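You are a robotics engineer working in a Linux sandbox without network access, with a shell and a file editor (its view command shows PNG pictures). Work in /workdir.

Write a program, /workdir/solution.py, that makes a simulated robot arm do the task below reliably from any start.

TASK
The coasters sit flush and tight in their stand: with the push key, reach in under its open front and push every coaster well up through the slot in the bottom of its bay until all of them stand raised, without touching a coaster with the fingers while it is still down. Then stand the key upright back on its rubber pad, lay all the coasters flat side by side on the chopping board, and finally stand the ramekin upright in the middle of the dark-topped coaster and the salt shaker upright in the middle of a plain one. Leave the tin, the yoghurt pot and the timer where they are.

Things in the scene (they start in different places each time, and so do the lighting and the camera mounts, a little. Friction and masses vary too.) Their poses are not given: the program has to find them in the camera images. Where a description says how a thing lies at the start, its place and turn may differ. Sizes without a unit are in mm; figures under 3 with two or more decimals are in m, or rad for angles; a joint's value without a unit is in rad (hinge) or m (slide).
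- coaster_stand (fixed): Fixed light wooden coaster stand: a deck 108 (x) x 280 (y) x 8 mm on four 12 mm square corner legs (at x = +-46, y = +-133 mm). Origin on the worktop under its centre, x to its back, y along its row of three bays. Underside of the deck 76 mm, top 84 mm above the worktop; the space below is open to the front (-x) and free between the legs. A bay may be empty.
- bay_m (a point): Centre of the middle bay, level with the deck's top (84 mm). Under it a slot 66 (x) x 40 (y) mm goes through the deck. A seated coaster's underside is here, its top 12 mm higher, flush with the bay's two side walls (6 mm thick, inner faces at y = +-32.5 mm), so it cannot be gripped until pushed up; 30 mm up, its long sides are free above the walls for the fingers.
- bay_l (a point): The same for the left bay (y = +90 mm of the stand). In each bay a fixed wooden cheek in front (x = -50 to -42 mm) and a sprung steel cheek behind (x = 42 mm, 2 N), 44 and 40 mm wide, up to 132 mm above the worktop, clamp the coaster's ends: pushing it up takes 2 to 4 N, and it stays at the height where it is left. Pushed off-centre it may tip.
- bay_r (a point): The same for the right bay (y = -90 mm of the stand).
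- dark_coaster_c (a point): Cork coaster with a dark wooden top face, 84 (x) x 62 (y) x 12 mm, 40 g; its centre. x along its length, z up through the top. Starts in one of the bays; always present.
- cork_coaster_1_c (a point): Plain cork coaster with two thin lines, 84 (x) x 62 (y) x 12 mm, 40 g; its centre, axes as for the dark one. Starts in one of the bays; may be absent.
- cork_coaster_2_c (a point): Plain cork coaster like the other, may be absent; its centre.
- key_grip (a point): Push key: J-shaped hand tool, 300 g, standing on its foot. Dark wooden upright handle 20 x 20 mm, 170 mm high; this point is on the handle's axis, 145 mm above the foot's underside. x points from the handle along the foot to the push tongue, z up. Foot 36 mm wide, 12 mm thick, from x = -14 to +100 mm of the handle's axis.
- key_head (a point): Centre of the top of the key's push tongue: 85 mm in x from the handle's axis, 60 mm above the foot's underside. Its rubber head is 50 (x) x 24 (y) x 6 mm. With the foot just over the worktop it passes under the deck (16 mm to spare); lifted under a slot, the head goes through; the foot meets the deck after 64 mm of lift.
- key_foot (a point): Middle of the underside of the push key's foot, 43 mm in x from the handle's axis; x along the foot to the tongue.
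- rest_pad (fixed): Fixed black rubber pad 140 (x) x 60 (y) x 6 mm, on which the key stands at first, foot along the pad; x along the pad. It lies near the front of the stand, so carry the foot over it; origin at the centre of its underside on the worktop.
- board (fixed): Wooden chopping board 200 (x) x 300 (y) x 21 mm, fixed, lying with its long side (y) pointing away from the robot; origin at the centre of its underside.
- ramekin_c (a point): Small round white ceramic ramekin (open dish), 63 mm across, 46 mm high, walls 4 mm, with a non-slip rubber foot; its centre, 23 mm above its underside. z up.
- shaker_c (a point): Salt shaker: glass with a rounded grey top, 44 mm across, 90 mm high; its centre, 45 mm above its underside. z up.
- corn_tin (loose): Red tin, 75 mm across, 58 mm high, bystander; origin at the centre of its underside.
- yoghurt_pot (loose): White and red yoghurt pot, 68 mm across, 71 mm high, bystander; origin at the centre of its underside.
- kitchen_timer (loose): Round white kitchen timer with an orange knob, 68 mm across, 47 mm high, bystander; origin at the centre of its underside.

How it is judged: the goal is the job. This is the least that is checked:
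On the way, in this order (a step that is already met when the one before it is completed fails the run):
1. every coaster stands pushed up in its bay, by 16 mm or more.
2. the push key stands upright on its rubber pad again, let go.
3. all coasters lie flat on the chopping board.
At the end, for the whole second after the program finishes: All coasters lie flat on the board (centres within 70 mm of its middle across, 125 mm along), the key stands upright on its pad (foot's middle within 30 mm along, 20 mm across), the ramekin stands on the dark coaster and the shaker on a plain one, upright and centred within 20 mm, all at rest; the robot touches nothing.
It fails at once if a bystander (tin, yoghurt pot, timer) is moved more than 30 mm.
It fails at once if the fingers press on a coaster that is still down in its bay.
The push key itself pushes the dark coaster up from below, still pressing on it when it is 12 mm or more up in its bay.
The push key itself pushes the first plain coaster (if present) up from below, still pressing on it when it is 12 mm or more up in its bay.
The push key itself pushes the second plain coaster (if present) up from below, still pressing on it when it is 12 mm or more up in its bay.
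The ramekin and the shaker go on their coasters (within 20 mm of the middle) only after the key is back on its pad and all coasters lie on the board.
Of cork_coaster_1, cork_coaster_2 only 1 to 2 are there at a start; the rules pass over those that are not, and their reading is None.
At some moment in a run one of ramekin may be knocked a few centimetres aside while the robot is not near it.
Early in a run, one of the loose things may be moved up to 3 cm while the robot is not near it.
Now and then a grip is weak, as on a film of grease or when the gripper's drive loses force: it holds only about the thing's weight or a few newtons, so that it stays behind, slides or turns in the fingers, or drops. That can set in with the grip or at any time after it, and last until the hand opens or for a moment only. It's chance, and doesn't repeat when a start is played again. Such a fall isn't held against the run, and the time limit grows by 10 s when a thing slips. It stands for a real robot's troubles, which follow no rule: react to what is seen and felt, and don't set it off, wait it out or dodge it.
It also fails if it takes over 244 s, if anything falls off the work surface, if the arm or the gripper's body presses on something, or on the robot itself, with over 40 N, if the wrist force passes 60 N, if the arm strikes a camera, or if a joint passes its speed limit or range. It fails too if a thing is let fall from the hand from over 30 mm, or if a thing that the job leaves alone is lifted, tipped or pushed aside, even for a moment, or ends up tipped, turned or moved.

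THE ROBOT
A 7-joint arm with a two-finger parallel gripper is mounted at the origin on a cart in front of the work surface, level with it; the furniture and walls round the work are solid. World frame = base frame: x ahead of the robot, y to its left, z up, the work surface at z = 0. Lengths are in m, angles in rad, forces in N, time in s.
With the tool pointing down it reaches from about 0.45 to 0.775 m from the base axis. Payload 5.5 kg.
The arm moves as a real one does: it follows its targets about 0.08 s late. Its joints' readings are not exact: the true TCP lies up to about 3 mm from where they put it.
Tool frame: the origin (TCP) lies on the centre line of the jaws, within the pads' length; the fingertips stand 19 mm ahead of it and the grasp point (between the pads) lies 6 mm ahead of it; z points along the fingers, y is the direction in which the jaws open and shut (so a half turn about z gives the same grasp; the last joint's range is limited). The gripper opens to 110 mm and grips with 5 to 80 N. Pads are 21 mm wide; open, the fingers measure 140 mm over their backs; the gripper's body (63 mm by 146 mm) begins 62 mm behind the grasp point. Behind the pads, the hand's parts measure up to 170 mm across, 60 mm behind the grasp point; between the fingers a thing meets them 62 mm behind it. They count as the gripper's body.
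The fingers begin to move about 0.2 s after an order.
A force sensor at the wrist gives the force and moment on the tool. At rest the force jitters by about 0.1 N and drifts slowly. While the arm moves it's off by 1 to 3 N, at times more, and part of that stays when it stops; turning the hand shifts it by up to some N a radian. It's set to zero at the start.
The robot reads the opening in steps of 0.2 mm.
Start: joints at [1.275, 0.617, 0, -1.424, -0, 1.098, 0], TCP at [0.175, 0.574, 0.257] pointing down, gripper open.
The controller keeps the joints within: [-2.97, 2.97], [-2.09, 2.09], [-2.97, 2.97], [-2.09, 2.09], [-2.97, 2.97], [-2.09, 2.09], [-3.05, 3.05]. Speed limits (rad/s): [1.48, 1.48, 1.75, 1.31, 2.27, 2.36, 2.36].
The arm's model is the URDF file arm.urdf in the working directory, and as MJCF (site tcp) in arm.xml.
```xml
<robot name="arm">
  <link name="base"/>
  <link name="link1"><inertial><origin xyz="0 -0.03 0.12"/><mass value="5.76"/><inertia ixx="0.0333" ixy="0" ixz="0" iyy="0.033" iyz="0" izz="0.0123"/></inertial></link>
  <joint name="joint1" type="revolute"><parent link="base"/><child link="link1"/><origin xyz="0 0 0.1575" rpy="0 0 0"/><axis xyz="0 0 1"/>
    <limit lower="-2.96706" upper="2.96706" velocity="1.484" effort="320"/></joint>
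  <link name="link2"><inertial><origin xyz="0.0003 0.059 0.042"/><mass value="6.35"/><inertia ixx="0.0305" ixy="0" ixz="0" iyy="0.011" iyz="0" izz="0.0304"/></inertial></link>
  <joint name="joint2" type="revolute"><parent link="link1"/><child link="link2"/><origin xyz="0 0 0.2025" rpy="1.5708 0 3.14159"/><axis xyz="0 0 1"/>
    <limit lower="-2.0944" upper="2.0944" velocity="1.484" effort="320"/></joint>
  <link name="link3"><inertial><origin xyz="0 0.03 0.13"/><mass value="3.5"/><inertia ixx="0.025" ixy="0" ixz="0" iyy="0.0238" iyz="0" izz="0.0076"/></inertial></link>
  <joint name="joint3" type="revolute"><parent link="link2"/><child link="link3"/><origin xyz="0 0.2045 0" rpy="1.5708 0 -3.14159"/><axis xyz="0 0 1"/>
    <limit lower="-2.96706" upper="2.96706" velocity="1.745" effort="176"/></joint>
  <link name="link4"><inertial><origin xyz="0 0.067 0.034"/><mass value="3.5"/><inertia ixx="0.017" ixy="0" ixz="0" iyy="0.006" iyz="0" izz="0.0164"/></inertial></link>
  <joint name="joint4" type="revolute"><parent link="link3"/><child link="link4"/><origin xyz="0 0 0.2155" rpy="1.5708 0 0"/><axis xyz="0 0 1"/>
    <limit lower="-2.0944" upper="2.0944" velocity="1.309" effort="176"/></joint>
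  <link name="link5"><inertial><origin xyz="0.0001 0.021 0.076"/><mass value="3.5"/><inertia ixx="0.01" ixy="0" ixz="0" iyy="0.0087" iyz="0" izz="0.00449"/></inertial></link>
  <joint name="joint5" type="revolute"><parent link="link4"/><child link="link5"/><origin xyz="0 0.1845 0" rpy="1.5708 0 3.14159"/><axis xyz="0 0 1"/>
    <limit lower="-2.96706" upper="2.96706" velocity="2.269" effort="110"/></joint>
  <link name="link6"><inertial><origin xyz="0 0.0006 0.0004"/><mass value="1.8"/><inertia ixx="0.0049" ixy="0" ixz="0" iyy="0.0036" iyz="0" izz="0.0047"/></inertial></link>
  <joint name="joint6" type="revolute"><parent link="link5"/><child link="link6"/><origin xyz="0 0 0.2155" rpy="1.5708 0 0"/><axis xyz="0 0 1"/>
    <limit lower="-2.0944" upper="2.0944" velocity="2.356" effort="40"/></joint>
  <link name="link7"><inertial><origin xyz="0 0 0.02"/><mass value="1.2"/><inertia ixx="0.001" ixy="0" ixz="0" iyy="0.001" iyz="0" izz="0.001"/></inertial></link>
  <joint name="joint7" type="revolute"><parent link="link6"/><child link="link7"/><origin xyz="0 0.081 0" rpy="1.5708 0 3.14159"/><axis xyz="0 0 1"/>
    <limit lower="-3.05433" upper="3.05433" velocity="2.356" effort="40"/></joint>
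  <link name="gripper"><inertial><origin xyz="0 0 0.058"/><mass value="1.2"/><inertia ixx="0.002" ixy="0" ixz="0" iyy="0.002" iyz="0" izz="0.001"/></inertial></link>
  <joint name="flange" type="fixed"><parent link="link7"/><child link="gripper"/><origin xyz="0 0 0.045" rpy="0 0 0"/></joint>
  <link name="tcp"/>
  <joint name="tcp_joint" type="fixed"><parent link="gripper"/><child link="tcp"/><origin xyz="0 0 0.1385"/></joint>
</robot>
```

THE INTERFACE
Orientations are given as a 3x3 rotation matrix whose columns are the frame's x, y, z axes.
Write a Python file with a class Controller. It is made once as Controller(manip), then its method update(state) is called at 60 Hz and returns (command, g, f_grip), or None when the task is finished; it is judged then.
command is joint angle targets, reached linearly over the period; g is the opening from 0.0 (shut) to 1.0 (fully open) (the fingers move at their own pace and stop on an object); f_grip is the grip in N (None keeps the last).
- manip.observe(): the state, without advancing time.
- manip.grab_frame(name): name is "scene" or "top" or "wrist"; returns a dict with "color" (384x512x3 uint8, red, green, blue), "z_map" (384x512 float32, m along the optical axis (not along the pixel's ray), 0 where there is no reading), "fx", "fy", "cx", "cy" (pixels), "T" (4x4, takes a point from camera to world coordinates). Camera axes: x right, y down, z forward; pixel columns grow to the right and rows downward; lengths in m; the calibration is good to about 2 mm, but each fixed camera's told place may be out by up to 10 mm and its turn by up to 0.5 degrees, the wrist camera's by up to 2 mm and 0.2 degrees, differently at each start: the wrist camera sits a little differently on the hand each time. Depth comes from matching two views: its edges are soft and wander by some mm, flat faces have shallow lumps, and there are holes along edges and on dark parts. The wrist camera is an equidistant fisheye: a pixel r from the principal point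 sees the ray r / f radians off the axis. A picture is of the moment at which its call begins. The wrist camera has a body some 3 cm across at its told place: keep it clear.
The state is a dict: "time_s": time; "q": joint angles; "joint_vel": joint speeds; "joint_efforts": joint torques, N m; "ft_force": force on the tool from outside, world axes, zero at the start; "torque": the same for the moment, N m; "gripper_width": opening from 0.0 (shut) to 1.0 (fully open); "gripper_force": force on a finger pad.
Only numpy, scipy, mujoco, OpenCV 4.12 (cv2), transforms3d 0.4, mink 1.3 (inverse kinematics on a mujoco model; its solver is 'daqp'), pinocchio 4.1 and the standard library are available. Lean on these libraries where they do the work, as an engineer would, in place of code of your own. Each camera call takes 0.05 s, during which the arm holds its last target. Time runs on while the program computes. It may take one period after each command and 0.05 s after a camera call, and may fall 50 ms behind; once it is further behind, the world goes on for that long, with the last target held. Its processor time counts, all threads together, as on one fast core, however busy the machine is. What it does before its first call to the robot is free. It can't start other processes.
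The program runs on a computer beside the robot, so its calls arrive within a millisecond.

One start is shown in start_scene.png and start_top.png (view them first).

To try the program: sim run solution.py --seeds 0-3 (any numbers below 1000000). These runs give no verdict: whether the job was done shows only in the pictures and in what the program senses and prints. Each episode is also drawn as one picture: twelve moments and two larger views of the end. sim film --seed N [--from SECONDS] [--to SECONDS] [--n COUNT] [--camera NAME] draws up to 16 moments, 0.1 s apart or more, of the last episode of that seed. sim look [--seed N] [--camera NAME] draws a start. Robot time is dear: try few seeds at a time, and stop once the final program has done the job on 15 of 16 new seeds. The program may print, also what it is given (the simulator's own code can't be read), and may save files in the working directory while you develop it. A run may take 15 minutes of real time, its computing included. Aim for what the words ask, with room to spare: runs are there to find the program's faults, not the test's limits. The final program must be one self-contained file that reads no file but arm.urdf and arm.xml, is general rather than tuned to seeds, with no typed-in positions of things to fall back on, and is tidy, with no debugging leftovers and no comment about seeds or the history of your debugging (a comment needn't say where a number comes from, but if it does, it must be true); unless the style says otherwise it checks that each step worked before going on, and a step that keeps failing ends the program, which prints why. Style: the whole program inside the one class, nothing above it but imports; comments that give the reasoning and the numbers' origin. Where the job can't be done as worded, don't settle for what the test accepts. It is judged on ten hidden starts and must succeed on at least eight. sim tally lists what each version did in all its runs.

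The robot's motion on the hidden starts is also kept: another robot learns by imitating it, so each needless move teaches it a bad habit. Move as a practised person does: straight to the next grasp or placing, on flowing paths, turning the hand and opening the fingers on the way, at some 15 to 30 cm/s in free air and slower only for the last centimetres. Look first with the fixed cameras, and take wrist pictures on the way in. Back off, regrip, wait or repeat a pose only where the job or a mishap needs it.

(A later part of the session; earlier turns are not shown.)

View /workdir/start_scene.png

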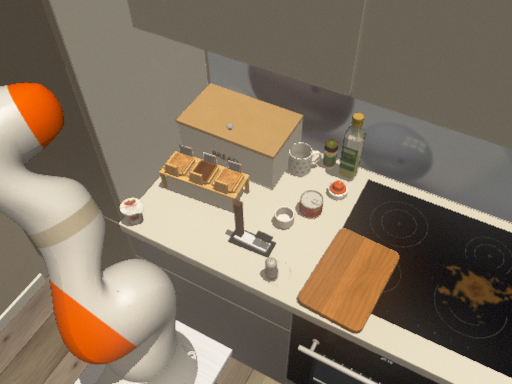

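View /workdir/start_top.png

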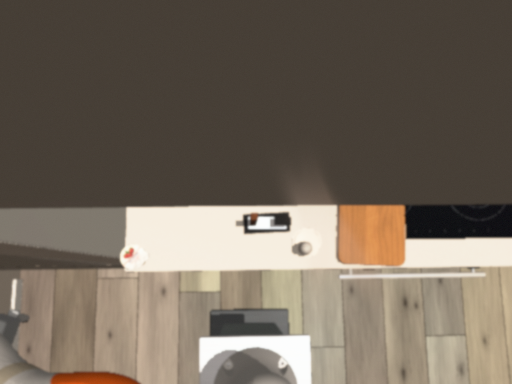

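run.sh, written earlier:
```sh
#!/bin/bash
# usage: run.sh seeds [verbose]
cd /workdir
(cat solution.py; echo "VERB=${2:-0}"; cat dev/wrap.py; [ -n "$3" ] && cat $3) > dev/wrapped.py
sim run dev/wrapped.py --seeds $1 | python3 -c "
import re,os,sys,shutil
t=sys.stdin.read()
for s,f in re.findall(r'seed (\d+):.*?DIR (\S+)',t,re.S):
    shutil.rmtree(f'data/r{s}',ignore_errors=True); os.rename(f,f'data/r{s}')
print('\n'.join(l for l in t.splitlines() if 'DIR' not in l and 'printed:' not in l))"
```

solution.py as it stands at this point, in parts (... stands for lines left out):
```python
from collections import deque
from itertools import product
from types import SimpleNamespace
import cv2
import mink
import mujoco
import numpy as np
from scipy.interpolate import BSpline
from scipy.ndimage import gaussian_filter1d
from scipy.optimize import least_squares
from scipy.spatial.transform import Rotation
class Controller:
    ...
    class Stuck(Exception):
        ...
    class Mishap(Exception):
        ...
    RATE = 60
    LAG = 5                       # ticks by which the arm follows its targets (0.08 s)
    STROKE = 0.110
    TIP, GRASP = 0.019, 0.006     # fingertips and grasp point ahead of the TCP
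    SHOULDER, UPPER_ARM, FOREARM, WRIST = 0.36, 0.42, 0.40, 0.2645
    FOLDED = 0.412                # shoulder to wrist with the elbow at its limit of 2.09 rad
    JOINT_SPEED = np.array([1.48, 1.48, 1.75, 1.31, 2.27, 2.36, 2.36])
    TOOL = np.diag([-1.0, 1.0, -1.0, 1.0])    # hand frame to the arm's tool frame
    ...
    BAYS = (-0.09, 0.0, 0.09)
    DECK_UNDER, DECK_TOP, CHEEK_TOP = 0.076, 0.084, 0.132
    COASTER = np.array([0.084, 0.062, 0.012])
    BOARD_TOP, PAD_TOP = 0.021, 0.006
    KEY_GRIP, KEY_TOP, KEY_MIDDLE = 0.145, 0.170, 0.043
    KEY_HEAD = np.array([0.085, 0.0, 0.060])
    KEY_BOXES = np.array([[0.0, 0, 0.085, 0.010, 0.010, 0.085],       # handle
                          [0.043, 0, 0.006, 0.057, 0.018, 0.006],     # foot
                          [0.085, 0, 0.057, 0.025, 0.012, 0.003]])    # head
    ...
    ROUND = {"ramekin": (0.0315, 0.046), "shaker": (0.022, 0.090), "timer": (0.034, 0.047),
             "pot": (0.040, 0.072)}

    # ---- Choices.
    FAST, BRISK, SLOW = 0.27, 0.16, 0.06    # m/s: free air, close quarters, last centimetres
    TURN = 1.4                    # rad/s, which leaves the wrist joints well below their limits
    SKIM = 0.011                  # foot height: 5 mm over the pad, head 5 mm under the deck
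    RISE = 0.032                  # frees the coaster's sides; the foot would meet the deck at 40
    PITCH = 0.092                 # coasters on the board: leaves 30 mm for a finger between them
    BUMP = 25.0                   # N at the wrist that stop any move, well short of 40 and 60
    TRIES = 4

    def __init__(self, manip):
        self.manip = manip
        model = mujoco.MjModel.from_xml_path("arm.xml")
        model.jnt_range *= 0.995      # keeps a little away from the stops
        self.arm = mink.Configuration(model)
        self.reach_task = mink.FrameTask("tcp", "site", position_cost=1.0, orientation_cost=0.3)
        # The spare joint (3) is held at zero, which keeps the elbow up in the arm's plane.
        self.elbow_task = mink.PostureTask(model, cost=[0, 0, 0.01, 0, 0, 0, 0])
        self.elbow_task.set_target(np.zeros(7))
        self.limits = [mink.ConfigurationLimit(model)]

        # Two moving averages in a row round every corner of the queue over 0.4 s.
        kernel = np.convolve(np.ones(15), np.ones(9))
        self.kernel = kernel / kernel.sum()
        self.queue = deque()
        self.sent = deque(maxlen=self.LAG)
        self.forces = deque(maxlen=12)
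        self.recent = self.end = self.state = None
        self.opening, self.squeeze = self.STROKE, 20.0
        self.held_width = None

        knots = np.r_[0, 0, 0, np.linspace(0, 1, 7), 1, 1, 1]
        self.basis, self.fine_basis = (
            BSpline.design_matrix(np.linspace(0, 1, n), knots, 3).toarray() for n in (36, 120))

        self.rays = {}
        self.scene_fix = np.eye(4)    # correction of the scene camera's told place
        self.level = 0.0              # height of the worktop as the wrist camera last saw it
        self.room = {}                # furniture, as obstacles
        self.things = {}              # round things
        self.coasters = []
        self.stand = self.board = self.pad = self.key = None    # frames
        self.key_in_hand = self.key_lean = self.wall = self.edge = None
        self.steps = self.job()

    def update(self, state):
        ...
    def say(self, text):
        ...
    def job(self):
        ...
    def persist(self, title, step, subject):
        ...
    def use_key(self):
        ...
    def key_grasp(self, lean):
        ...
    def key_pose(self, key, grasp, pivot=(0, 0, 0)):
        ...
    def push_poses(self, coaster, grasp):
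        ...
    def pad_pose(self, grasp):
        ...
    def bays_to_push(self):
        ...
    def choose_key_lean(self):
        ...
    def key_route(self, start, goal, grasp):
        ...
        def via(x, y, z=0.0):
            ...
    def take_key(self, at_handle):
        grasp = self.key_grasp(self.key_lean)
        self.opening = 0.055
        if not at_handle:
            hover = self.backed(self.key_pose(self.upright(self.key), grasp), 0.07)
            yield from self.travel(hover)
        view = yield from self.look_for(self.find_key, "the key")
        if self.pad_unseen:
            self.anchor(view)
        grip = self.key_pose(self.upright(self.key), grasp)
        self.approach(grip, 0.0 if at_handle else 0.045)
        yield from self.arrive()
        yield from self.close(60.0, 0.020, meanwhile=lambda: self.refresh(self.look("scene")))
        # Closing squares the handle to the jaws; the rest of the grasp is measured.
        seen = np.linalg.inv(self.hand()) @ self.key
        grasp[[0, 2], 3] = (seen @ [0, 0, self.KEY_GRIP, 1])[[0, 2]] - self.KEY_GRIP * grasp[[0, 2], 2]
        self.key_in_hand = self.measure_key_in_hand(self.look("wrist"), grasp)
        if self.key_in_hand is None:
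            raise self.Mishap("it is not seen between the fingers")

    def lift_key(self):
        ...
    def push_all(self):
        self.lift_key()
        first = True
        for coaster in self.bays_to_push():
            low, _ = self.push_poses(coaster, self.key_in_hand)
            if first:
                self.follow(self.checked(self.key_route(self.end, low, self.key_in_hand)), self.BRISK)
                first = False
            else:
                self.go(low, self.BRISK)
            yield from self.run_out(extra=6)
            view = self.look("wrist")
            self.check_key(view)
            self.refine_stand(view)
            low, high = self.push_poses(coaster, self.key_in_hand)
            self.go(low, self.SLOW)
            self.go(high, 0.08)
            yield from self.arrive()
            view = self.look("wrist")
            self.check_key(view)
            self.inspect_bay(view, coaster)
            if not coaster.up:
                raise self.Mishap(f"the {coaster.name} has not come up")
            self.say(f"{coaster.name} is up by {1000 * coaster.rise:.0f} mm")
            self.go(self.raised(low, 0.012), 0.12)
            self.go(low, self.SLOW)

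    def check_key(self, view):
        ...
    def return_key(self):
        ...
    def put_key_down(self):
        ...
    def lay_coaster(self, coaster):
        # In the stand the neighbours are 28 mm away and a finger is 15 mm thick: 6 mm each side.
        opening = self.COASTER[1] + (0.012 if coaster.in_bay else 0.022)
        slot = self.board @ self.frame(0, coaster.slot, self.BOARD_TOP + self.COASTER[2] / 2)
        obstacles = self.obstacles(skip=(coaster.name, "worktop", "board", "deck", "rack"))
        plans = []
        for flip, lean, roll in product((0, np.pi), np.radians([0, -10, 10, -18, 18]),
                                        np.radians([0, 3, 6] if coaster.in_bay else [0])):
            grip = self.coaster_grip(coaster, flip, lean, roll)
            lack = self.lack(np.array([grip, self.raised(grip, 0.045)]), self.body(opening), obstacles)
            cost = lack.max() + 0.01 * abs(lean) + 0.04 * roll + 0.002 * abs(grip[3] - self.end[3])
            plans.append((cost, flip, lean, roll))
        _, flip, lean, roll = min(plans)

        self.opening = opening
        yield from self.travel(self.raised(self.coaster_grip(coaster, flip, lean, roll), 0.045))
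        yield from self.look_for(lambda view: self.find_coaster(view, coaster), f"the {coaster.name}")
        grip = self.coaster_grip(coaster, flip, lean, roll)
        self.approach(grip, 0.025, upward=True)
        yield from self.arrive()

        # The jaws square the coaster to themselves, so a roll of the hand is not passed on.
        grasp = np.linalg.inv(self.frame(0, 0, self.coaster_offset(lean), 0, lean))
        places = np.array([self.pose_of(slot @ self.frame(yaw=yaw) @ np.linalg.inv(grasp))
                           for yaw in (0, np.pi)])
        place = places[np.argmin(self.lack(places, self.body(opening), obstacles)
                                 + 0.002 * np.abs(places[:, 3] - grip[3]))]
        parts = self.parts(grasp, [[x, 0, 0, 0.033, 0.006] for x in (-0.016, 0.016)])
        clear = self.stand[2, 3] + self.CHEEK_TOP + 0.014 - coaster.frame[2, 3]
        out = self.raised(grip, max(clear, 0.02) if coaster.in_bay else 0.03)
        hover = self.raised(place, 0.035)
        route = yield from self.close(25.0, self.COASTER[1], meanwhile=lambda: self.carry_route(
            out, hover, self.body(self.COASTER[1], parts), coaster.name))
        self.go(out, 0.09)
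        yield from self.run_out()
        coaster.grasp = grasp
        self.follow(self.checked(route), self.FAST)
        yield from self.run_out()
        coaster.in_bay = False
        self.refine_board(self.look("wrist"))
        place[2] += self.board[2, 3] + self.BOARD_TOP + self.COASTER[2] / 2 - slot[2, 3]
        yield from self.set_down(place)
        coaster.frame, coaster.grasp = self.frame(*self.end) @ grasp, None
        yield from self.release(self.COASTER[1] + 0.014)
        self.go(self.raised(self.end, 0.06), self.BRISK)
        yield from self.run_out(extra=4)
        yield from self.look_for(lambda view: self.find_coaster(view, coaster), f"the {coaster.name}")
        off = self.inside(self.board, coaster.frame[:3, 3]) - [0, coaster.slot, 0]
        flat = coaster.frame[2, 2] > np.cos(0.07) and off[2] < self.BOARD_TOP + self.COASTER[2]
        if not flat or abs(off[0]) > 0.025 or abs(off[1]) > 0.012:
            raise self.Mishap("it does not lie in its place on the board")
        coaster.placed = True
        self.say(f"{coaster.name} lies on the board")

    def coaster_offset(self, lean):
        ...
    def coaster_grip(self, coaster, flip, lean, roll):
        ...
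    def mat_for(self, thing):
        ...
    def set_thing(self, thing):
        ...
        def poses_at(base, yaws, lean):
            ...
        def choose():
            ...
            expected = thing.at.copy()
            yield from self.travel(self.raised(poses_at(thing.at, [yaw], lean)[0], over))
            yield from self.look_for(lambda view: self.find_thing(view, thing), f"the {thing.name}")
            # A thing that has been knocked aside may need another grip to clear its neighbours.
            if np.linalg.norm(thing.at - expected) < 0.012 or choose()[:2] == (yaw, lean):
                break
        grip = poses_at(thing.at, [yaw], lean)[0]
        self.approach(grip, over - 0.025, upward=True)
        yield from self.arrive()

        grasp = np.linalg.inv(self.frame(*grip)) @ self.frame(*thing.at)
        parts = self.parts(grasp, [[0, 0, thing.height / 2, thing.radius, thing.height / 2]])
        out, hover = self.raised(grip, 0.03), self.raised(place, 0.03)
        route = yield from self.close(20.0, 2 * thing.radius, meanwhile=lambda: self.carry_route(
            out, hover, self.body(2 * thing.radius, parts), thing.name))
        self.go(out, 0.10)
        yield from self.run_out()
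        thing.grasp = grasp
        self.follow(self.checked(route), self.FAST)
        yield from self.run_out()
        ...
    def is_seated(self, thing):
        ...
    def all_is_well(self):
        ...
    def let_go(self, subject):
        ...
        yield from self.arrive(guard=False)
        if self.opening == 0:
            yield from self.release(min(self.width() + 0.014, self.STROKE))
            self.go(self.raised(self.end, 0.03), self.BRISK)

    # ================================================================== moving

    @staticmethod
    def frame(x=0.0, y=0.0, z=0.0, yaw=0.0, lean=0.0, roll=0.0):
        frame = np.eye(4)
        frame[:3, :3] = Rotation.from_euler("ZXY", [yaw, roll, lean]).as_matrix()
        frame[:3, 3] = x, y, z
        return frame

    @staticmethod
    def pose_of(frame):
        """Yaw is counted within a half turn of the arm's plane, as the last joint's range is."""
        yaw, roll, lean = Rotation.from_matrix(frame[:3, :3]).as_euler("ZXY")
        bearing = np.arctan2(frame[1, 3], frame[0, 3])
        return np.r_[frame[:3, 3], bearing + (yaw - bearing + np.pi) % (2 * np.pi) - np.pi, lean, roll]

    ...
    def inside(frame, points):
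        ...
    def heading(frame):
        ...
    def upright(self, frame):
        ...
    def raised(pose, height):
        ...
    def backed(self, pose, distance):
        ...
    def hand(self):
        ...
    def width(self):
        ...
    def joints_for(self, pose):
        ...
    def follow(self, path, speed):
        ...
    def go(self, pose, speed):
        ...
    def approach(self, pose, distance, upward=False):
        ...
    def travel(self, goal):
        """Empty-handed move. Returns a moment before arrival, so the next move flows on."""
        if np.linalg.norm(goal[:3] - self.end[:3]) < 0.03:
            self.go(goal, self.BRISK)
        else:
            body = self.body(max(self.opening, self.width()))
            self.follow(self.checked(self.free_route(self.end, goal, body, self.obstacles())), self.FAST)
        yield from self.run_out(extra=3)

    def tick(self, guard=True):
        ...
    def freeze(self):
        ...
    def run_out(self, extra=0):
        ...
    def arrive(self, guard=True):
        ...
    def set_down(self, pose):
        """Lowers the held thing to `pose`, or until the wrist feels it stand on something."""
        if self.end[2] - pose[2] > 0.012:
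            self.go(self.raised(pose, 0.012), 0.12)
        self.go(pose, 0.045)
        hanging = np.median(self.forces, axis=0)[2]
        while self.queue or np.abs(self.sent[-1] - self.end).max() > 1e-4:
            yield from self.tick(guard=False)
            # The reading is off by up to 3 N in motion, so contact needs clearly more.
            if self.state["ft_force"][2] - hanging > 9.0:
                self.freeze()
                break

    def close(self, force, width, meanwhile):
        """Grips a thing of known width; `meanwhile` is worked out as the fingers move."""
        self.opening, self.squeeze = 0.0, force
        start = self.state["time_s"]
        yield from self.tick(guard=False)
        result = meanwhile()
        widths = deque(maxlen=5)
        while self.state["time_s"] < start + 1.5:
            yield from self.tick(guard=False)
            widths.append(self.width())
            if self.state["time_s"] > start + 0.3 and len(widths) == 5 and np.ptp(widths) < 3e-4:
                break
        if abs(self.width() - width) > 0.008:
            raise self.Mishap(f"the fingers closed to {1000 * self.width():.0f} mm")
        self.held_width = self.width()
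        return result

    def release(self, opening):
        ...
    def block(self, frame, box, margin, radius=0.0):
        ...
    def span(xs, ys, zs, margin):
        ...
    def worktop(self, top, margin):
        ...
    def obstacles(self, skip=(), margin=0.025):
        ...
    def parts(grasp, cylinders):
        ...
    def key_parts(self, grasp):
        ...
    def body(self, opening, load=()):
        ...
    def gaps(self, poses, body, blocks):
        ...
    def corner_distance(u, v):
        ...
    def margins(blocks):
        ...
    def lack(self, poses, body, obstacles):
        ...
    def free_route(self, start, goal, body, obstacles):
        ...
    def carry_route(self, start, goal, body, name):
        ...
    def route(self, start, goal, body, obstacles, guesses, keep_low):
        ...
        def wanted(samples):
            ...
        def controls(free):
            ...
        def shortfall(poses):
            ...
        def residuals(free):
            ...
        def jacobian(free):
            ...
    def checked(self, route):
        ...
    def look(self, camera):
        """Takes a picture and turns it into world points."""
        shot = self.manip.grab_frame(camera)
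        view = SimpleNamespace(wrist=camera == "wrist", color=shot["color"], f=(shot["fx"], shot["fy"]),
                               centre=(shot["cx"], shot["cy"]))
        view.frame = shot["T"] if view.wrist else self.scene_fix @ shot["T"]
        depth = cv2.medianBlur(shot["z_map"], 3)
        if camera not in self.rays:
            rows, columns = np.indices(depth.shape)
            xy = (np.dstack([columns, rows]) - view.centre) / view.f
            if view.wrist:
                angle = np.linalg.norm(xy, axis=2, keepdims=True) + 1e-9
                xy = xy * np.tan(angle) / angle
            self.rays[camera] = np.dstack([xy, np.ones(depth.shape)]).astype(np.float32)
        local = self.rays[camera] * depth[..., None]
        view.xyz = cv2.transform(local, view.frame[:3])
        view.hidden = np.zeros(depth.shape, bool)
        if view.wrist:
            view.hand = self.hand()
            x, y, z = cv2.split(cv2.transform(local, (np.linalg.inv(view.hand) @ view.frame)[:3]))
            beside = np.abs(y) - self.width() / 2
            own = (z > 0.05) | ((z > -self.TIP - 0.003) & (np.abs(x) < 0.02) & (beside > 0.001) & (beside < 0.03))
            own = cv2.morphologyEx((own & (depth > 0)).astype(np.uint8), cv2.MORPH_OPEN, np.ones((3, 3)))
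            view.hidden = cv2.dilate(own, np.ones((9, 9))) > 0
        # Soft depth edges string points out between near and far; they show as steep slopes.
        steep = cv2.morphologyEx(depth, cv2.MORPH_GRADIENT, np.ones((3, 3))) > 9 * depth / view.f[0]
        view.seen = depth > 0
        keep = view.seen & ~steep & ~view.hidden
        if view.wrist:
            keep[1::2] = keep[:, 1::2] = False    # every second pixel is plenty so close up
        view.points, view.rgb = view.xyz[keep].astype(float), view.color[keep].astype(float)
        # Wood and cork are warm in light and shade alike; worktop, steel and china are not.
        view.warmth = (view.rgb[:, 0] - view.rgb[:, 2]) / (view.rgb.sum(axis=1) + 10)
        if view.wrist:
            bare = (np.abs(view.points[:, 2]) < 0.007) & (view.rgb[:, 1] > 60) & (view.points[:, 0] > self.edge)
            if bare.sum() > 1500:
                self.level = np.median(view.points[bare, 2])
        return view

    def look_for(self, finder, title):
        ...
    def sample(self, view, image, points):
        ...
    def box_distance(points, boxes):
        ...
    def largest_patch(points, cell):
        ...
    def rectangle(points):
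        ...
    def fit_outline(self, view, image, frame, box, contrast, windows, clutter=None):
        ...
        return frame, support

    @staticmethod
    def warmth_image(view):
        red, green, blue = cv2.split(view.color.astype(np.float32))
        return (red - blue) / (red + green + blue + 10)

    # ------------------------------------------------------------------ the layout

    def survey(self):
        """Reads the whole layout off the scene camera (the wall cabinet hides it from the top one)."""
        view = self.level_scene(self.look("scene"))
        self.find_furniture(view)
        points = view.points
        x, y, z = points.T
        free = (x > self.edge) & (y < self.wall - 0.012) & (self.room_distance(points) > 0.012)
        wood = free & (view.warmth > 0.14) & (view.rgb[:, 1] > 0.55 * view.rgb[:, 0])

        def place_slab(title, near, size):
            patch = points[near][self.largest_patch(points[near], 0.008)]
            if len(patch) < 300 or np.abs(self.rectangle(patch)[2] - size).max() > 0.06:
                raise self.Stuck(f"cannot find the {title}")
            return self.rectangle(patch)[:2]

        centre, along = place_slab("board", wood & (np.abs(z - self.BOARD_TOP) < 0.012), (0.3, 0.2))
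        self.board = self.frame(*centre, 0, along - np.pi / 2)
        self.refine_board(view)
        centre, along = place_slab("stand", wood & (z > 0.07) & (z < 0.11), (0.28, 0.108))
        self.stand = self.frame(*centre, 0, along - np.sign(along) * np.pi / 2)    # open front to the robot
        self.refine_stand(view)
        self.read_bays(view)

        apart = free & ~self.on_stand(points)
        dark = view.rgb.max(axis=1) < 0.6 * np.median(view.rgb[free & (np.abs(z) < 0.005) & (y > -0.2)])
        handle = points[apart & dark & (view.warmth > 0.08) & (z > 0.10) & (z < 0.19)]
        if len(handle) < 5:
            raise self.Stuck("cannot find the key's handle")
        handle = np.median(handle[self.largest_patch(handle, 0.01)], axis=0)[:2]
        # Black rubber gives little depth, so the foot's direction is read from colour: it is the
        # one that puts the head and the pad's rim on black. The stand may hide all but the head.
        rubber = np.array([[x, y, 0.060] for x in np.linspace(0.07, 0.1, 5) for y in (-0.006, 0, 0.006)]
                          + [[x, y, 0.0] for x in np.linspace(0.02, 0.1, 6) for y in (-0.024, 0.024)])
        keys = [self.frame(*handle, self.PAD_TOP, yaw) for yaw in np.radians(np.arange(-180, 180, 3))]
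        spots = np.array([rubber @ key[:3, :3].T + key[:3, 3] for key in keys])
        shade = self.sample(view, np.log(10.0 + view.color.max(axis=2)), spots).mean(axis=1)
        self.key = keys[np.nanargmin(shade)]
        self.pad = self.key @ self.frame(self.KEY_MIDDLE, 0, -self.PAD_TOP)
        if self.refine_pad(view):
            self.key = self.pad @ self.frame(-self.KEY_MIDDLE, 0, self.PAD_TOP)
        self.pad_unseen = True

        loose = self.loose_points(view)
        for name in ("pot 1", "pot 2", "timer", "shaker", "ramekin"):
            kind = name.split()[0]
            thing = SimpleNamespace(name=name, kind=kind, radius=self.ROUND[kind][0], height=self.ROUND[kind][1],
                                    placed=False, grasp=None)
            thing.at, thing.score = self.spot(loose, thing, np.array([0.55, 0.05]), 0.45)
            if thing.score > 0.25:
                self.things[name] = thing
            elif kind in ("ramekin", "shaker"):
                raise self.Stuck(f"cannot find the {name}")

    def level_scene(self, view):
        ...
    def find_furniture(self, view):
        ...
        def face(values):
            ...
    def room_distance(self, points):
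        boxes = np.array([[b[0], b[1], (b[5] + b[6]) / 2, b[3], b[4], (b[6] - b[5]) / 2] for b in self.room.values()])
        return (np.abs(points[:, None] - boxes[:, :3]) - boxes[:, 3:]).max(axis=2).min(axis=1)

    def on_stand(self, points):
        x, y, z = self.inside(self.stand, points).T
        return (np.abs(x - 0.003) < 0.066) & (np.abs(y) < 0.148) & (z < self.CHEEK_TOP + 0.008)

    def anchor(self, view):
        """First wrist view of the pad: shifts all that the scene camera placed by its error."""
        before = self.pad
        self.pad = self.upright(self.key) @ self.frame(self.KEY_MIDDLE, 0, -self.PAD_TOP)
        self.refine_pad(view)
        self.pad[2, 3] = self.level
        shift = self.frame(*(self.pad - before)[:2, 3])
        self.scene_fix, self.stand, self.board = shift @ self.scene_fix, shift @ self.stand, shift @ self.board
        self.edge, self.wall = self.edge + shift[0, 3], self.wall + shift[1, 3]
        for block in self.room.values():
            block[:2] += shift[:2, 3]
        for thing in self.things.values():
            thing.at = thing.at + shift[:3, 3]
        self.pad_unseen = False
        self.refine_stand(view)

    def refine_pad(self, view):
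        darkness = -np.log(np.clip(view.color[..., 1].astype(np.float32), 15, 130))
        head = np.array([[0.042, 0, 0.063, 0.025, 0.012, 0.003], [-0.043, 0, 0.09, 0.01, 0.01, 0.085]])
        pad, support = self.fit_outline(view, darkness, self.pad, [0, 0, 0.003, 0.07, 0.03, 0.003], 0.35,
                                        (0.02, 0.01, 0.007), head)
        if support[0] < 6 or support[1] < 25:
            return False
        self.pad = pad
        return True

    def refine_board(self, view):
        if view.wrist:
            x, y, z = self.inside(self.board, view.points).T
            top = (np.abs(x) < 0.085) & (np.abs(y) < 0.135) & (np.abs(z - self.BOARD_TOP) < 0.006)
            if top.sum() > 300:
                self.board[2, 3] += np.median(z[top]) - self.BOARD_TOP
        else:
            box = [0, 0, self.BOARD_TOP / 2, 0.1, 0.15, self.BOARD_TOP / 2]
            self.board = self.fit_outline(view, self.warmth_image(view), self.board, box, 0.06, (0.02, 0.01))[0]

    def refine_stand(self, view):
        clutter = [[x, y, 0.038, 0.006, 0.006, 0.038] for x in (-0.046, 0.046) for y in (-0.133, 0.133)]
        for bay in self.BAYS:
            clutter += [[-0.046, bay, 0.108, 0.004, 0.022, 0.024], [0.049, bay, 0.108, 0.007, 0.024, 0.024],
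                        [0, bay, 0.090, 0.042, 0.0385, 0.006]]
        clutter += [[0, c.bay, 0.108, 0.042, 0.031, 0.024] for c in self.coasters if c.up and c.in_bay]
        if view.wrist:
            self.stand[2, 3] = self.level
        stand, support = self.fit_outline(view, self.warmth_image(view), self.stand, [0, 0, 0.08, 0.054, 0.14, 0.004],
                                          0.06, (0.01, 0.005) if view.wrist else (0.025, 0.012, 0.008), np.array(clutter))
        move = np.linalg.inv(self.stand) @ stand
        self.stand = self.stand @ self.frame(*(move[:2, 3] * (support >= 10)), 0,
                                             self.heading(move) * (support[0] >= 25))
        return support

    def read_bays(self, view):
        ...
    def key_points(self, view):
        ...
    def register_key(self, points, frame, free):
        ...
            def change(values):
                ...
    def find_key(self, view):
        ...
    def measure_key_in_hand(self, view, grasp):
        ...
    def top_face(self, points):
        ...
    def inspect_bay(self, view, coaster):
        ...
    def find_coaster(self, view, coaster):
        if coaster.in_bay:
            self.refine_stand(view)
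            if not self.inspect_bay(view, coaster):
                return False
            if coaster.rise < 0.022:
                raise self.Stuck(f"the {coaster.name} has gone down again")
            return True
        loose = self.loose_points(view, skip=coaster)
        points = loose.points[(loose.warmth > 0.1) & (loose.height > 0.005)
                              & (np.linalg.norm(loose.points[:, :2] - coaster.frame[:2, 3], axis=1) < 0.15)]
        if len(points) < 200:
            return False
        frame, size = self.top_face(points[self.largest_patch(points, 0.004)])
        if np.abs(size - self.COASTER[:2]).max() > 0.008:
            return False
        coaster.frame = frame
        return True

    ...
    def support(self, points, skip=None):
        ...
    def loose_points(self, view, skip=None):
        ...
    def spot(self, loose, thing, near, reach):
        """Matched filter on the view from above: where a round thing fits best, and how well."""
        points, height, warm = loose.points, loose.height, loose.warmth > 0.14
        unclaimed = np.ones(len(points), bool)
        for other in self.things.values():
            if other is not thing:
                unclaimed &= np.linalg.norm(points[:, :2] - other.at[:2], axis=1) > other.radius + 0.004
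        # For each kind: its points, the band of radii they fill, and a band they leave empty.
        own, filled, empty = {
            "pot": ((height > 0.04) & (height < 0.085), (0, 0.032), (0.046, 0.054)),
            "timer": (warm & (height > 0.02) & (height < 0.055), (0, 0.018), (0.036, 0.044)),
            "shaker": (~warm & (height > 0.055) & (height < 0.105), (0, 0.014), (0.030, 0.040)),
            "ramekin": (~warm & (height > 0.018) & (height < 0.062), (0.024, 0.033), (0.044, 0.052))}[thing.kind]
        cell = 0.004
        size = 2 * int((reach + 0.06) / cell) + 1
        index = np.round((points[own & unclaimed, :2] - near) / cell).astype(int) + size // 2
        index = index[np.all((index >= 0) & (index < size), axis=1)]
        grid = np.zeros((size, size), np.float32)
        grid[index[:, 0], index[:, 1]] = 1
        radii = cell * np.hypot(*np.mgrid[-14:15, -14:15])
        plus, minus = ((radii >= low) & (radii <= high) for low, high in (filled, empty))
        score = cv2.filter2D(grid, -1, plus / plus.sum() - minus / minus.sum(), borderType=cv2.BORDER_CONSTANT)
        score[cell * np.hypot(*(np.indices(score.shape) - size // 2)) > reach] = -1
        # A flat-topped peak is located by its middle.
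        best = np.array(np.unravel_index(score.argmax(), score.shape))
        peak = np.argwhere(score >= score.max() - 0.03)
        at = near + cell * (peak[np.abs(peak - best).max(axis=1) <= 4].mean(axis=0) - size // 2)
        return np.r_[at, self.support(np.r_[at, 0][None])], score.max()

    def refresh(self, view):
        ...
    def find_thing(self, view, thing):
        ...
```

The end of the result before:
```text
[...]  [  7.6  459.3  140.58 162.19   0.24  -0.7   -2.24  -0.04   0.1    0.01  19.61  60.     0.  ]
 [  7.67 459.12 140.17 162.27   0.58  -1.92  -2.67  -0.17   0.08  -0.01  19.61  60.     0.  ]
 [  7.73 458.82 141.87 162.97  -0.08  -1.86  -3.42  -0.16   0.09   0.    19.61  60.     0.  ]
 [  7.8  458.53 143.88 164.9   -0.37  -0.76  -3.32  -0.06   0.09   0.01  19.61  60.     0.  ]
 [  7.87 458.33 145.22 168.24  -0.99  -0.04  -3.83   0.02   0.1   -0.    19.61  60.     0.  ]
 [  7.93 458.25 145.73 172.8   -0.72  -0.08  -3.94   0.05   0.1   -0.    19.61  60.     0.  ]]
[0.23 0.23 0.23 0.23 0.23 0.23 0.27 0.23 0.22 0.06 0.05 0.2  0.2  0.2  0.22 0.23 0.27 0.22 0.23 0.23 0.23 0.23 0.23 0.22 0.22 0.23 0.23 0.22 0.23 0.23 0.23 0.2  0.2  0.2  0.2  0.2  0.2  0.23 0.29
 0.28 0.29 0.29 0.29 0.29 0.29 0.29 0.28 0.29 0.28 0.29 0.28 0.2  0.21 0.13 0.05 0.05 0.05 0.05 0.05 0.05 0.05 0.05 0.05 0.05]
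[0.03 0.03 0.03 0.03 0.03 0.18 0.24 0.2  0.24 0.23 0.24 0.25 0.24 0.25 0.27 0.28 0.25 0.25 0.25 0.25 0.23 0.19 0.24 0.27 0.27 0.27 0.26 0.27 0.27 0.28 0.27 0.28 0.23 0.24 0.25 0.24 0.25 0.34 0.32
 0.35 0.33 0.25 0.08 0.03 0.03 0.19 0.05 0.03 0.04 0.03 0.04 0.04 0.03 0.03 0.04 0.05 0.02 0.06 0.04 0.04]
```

```bash
cd /workdir; cat > dev/ed.py <<'E'
s=open('/workdir/solution.py').read()
def rep(a,b,n=1):
    global s
    assert s.count(a)==n,(s.count(a),a)
    s=s.replace(a,b)
def between(a,b,new):
    global s
    assert s.count(a)==1,(s.count(a),a)
    i=s.index(a);j=s.index(b,i);s=s[:i]+new+s[j:]
def save(): open('/workdir/solution.py','w').write(s)
E
cd dev; python3 - <<'E'
from ed import *
between('''    @staticmethod
    def warmth_image(view):''','    # ------------------------------------------------------------------ the layout','''    def warmth(self, rgb):
        """Wood and cork are warmer than the worktop in light and shade alike; steel and china are not."""
        red, green, blue = np.moveaxis(rgb.astype(np.float32), -1, 0)
        return (red - blue) / (red + green + blue + 10) - self.neutral

    def wood_image(self, view):
        """Clipped so that all woods look alike: only a wooden thing's outline is an edge."""
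        return np.clip(self.warmth(view.color) / 0.13, 0, 1)

''')
rep('''        # Wood and cork are warm in light and shade alike; worktop, steel and china are not.
        view.warmth = (view.rgb[:, 0] - view.rgb[:, 2]) / (view.rgb.sum(axis=1) + 10)
''','''        view.warmth = self.warmth(view.rgb)
''')
rep("self.warmth_image(view), self.board, box, 0.06","self.wood_image(view), self.board, box, 0.3")
rep("self.warmth_image(view), self.stand, [0, 0, 0.08, 0.054, 0.14, 0.004],\n                                          0.06,","self.wood_image(view), self.stand, [0, 0, 0.08, 0.054, 0.14, 0.004],\n                                          0.3,")
rep("        self.room = {}  ","        self.neutral = 0.0            # warmth of the white worktop under this light\n        self.room = {}  ")
rep("""        wood = free & (view.warmth > 0.14)""","""        worktop = free & (np.abs(z) < 0.005)
        white = worktop & (view.rgb[:, 1] > np.percentile(view.rgb[worktop, 1], 75))
        self.neutral = float(np.median(view.warmth[white]))
        view.warmth -= self.neutral
        wood = free & (view.warmth > 0.10)""")
rep("np.median(view.rgb[free & (np.abs(z) < 0.005) & (y > -0.2)])","np.median(view.rgb[white])")
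rep("(view.warmth > 0.08) & (z > 0.10)","(view.warmth > 0.04) & (z > 0.10)")
rep("loose.warmth > 0.14","loose.warmth > 0.10")
rep("(loose.warmth > 0.1) &","(loose.warmth > 0.08) &")
rep('''        if self.refine_pad(view):
            self.key = self.pad @ self.frame(-self.KEY_MIDDLE, 0, self.PAD_TOP)
        self.pad_unseen = True
''','''        self.pad_in_scene = self.refine_pad(view)
''')
rep("        self.key_in_hand = self.key_lean = self.wall = self.edge = None\n","        self.key_in_hand = self.key_lean = self.wall = self.edge = None\n        self.pad_in_scene = self.anchored = False\n")
rep('''        view = yield from self.look_for(self.find_key, "the key")
        if self.pad_unseen:
            self.anchor(view)
''','''        expected = self.key
        view = yield from self.look_for(self.find_key, "the key")
        if not self.anchored:
            self.anchor(view, (self.key - expected)[:2, 3])
''')
between("    def anchor(self, view):","        self.scene_fix, self.stand",'''    def anchor(self, view, key_shift):
        """First wrist view: shifts all that the scene camera placed by that camera's error,
        as shown by the fixed pad or, where the stand hid that, by the key."""
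        before = self.pad
        self.pad = self.upright(self.key) @ self.frame(self.KEY_MIDDLE)
        self.pad[2, 3] = self.level
        by_pad = self.refine_pad(view) and self.pad_in_scene
        shift = self.frame(*((self.pad - before)[:2, 3] if by_pad else key_shift))
''')
rep("        self.pad_unseen = False\n","        self.anchored = True\n")
rep("(0.02, 0.01, 0.007), head)","(0.03, 0.015, 0.008), head)")
rep("RISE = 0.032 ","RISE = 0.033 ")
rep("BUMP = 25.0                   # N at the wrist that stop any move, well short of 40 and 60","BUMP = 15.0                   # N that stop a move: twice what key, push and sensor error make\n    # Grips in N. Contacts are too stiff to be stopped by feel alone, so each grip is light\n    # enough to slip before the wrist's 60 N, yet holds several times what the job asks.\n    KEY_FORCE, COASTER_FORCE, THING_FORCE = 30.0, 20.0, 16.0")
rep("self.close(60.0,","self.close(self.KEY_FORCE,");rep("self.close(25.0,","self.close(self.COASTER_FORCE,");rep("self.close(20.0,","self.close(self.THING_FORCE,")
rep('''        self.approach(grip, 0.0 if at_handle else 0.045)
        yield from self.arrive()
''','''        self.approach(grip, 0.0 if at_handle else 0.045)
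''')
rep('''        self.approach(grip, 0.025, upward=True)
        yield from self.arrive()
''','''        self.approach(grip, 0.025, upward=True)
''')
rep('''        self.approach(grip, over - 0.025, upward=True)
        yield from self.arrive()
''','''        self.approach(grip, over - 0.025, upward=True)
''')
rep('''        """Grips a thing of known width; `meanwhile` is worked out as the fingers move."""
        self.opening, self.squeeze = 0.0, force
        start = self.state["time_s"]
        yield from self.tick(guard=False)
''','''        """Ends an approach by gripping a thing of known width. The fingers take 0.2 s to start,
        so they are told just before arrival; `meanwhile` is worked out as they move."""
        yield from self.run_out(extra=len(self.kernel) - 6)
        self.opening, self.squeeze = 0.0, force
        start = self.state["time_s"]
        yield from self.arrive()
''')
rep('''            self.go(high, 0.08)
''','''            self.go(self.raised(low, 0.008), 0.05)    # into the slot
            self.go(high, 0.09)
''')
rep("yield from self.run_out(extra=6)\n            view","yield from self.run_out(extra=8)\n            view")
rep("yield from self.run_out(extra=3)","yield from self.run_out(extra=7)")
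rep("hanging > 9.0","hanging > 6.0")
save()
E
./run.sh 2 1
```

```text
seed 2: ran (17.91 s, 0.24 s of it while the program computed)
  peaks (forces smoothed over 0.04 s; joint_speed as a share of its limit): {'wrist_N': 42.81, 'joint_speed': 0.71}
       0.0 s     stand [5.242e+02 1.463e+02 0.000e+00 5.000e-01] [95. 47.]
       2.5 s     key True [ 4.332e+02  1.489e+02  6.300e+00 -8.090e+01 -1.000e-01  6.000e-01] pad [414.4 112.9   0.  -86.6]
       2.5 s     stand [5.43e+02 1.60e+02 1.00e-01 1.00e+00] [75.  0.]
       3.9 s     inhand [ 85.4   0.  -90.8   0.   -0.    0. ]
       5.2 s     inhand [ 85.2   0.  -91.1   0.    0.2   0. ]
       5.2 s     stand [5.398e+02 1.599e+02 5.000e-01 1.000e+00] [15.  0.]
       5.7 s  key: the hand met something (28 N)
       5.7 s     inhand [ 83.6   0.  -93.    0.    1.3   0. ]
       6.5 s     key True [452.1  68.5   6.8   0.9   3.5  -0.6] pad [ 4.297e+02  1.265e+02  1.000e-01 -8.540e+01]
       7.3 s     inhand [ 89.7  -0.  -96.5   0.    3.6   0. ]
       7.7 s     inhand [ 89.3  -0.  -96.8   0.    3.9   0. ]
       7.7 s     stand [5.359e+02 1.598e+02 4.000e-01 1.000e+00] [19.  0.]
       8.2 s  key: the hand met something (26 N)
       8.2 s     inhand [ 87.9  -0.  -98.5   0.    4.9   0. ]
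       9.0 s     key True [ 4.489e+02  6.620e+01  6.800e+00  3.000e-01  2.800e+00 -1.200e+00] pad [ 4.297e+02  1.265e+02  1.000e-01 -8.540e+01]
       9.9 s     inhand [ 89.1   0.  -96.3   0.    3.8   0. ]
      10.3 s     inhand [ 88.8  -0.  -96.5   0.    4.    0. ]
      10.3 s     stand [5.370e+02 1.599e+02 4.000e-01 1.000e+00] [21.  0.]
      10.7 s  key: the hand met something (20 N)
      10.7 s     inhand [ 87.2   0.  -98.3   0.    5.1   0. ]
      11.5 s     key True [ 4.494e+02  6.750e+01  6.800e+00  2.700e+00  3.100e+00 -2.000e-01] pad [ 4.297e+02  1.265e+02  1.000e-01 -8.540e+01]
      12.4 s     inhand [ 89.8  -0.  -96.3   0.    3.7   0. ]
      12.8 s     inhand [ 89.4  -0.  -96.7   0.    4.    0. ]
      12.8 s     stand [5.371e+02 1.599e+02 4.000e-01 1.000e+00] [20.  0.]
      13.3 s  key: the hand met something (24 N)
      13.3 s     inhand [ 87.9  -0.  -98.2   0.    4.9   0. ]
      14.1 s     key True [4.501e+02 6.880e+01 6.700e+00 9.000e-01 2.800e+00 1.000e-01] pad [ 4.297e+02  1.265e+02  1.000e-01 -8.540e+01]
      15.0 s     inhand [ 88.9   0.  -96.4   0.    3.8   0. ]
      15.4 s     inhand [ 88.7  -0.  -96.6   0.    3.9   0. ]
      15.4 s     stand [5.367e+02 1.598e+02 4.000e-01 1.000e+00] [20.  0.]
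      15.8 s  key: the hand met something (23 N)
      15.8 s     inhand [ 87.1   0.  -98.4   0.    5.    0. ]
      16.6 s  giving up: the work with the key keeps failing
seed 2 drawn, picture: /workdir/pics/film_29_2.png
1 run
```

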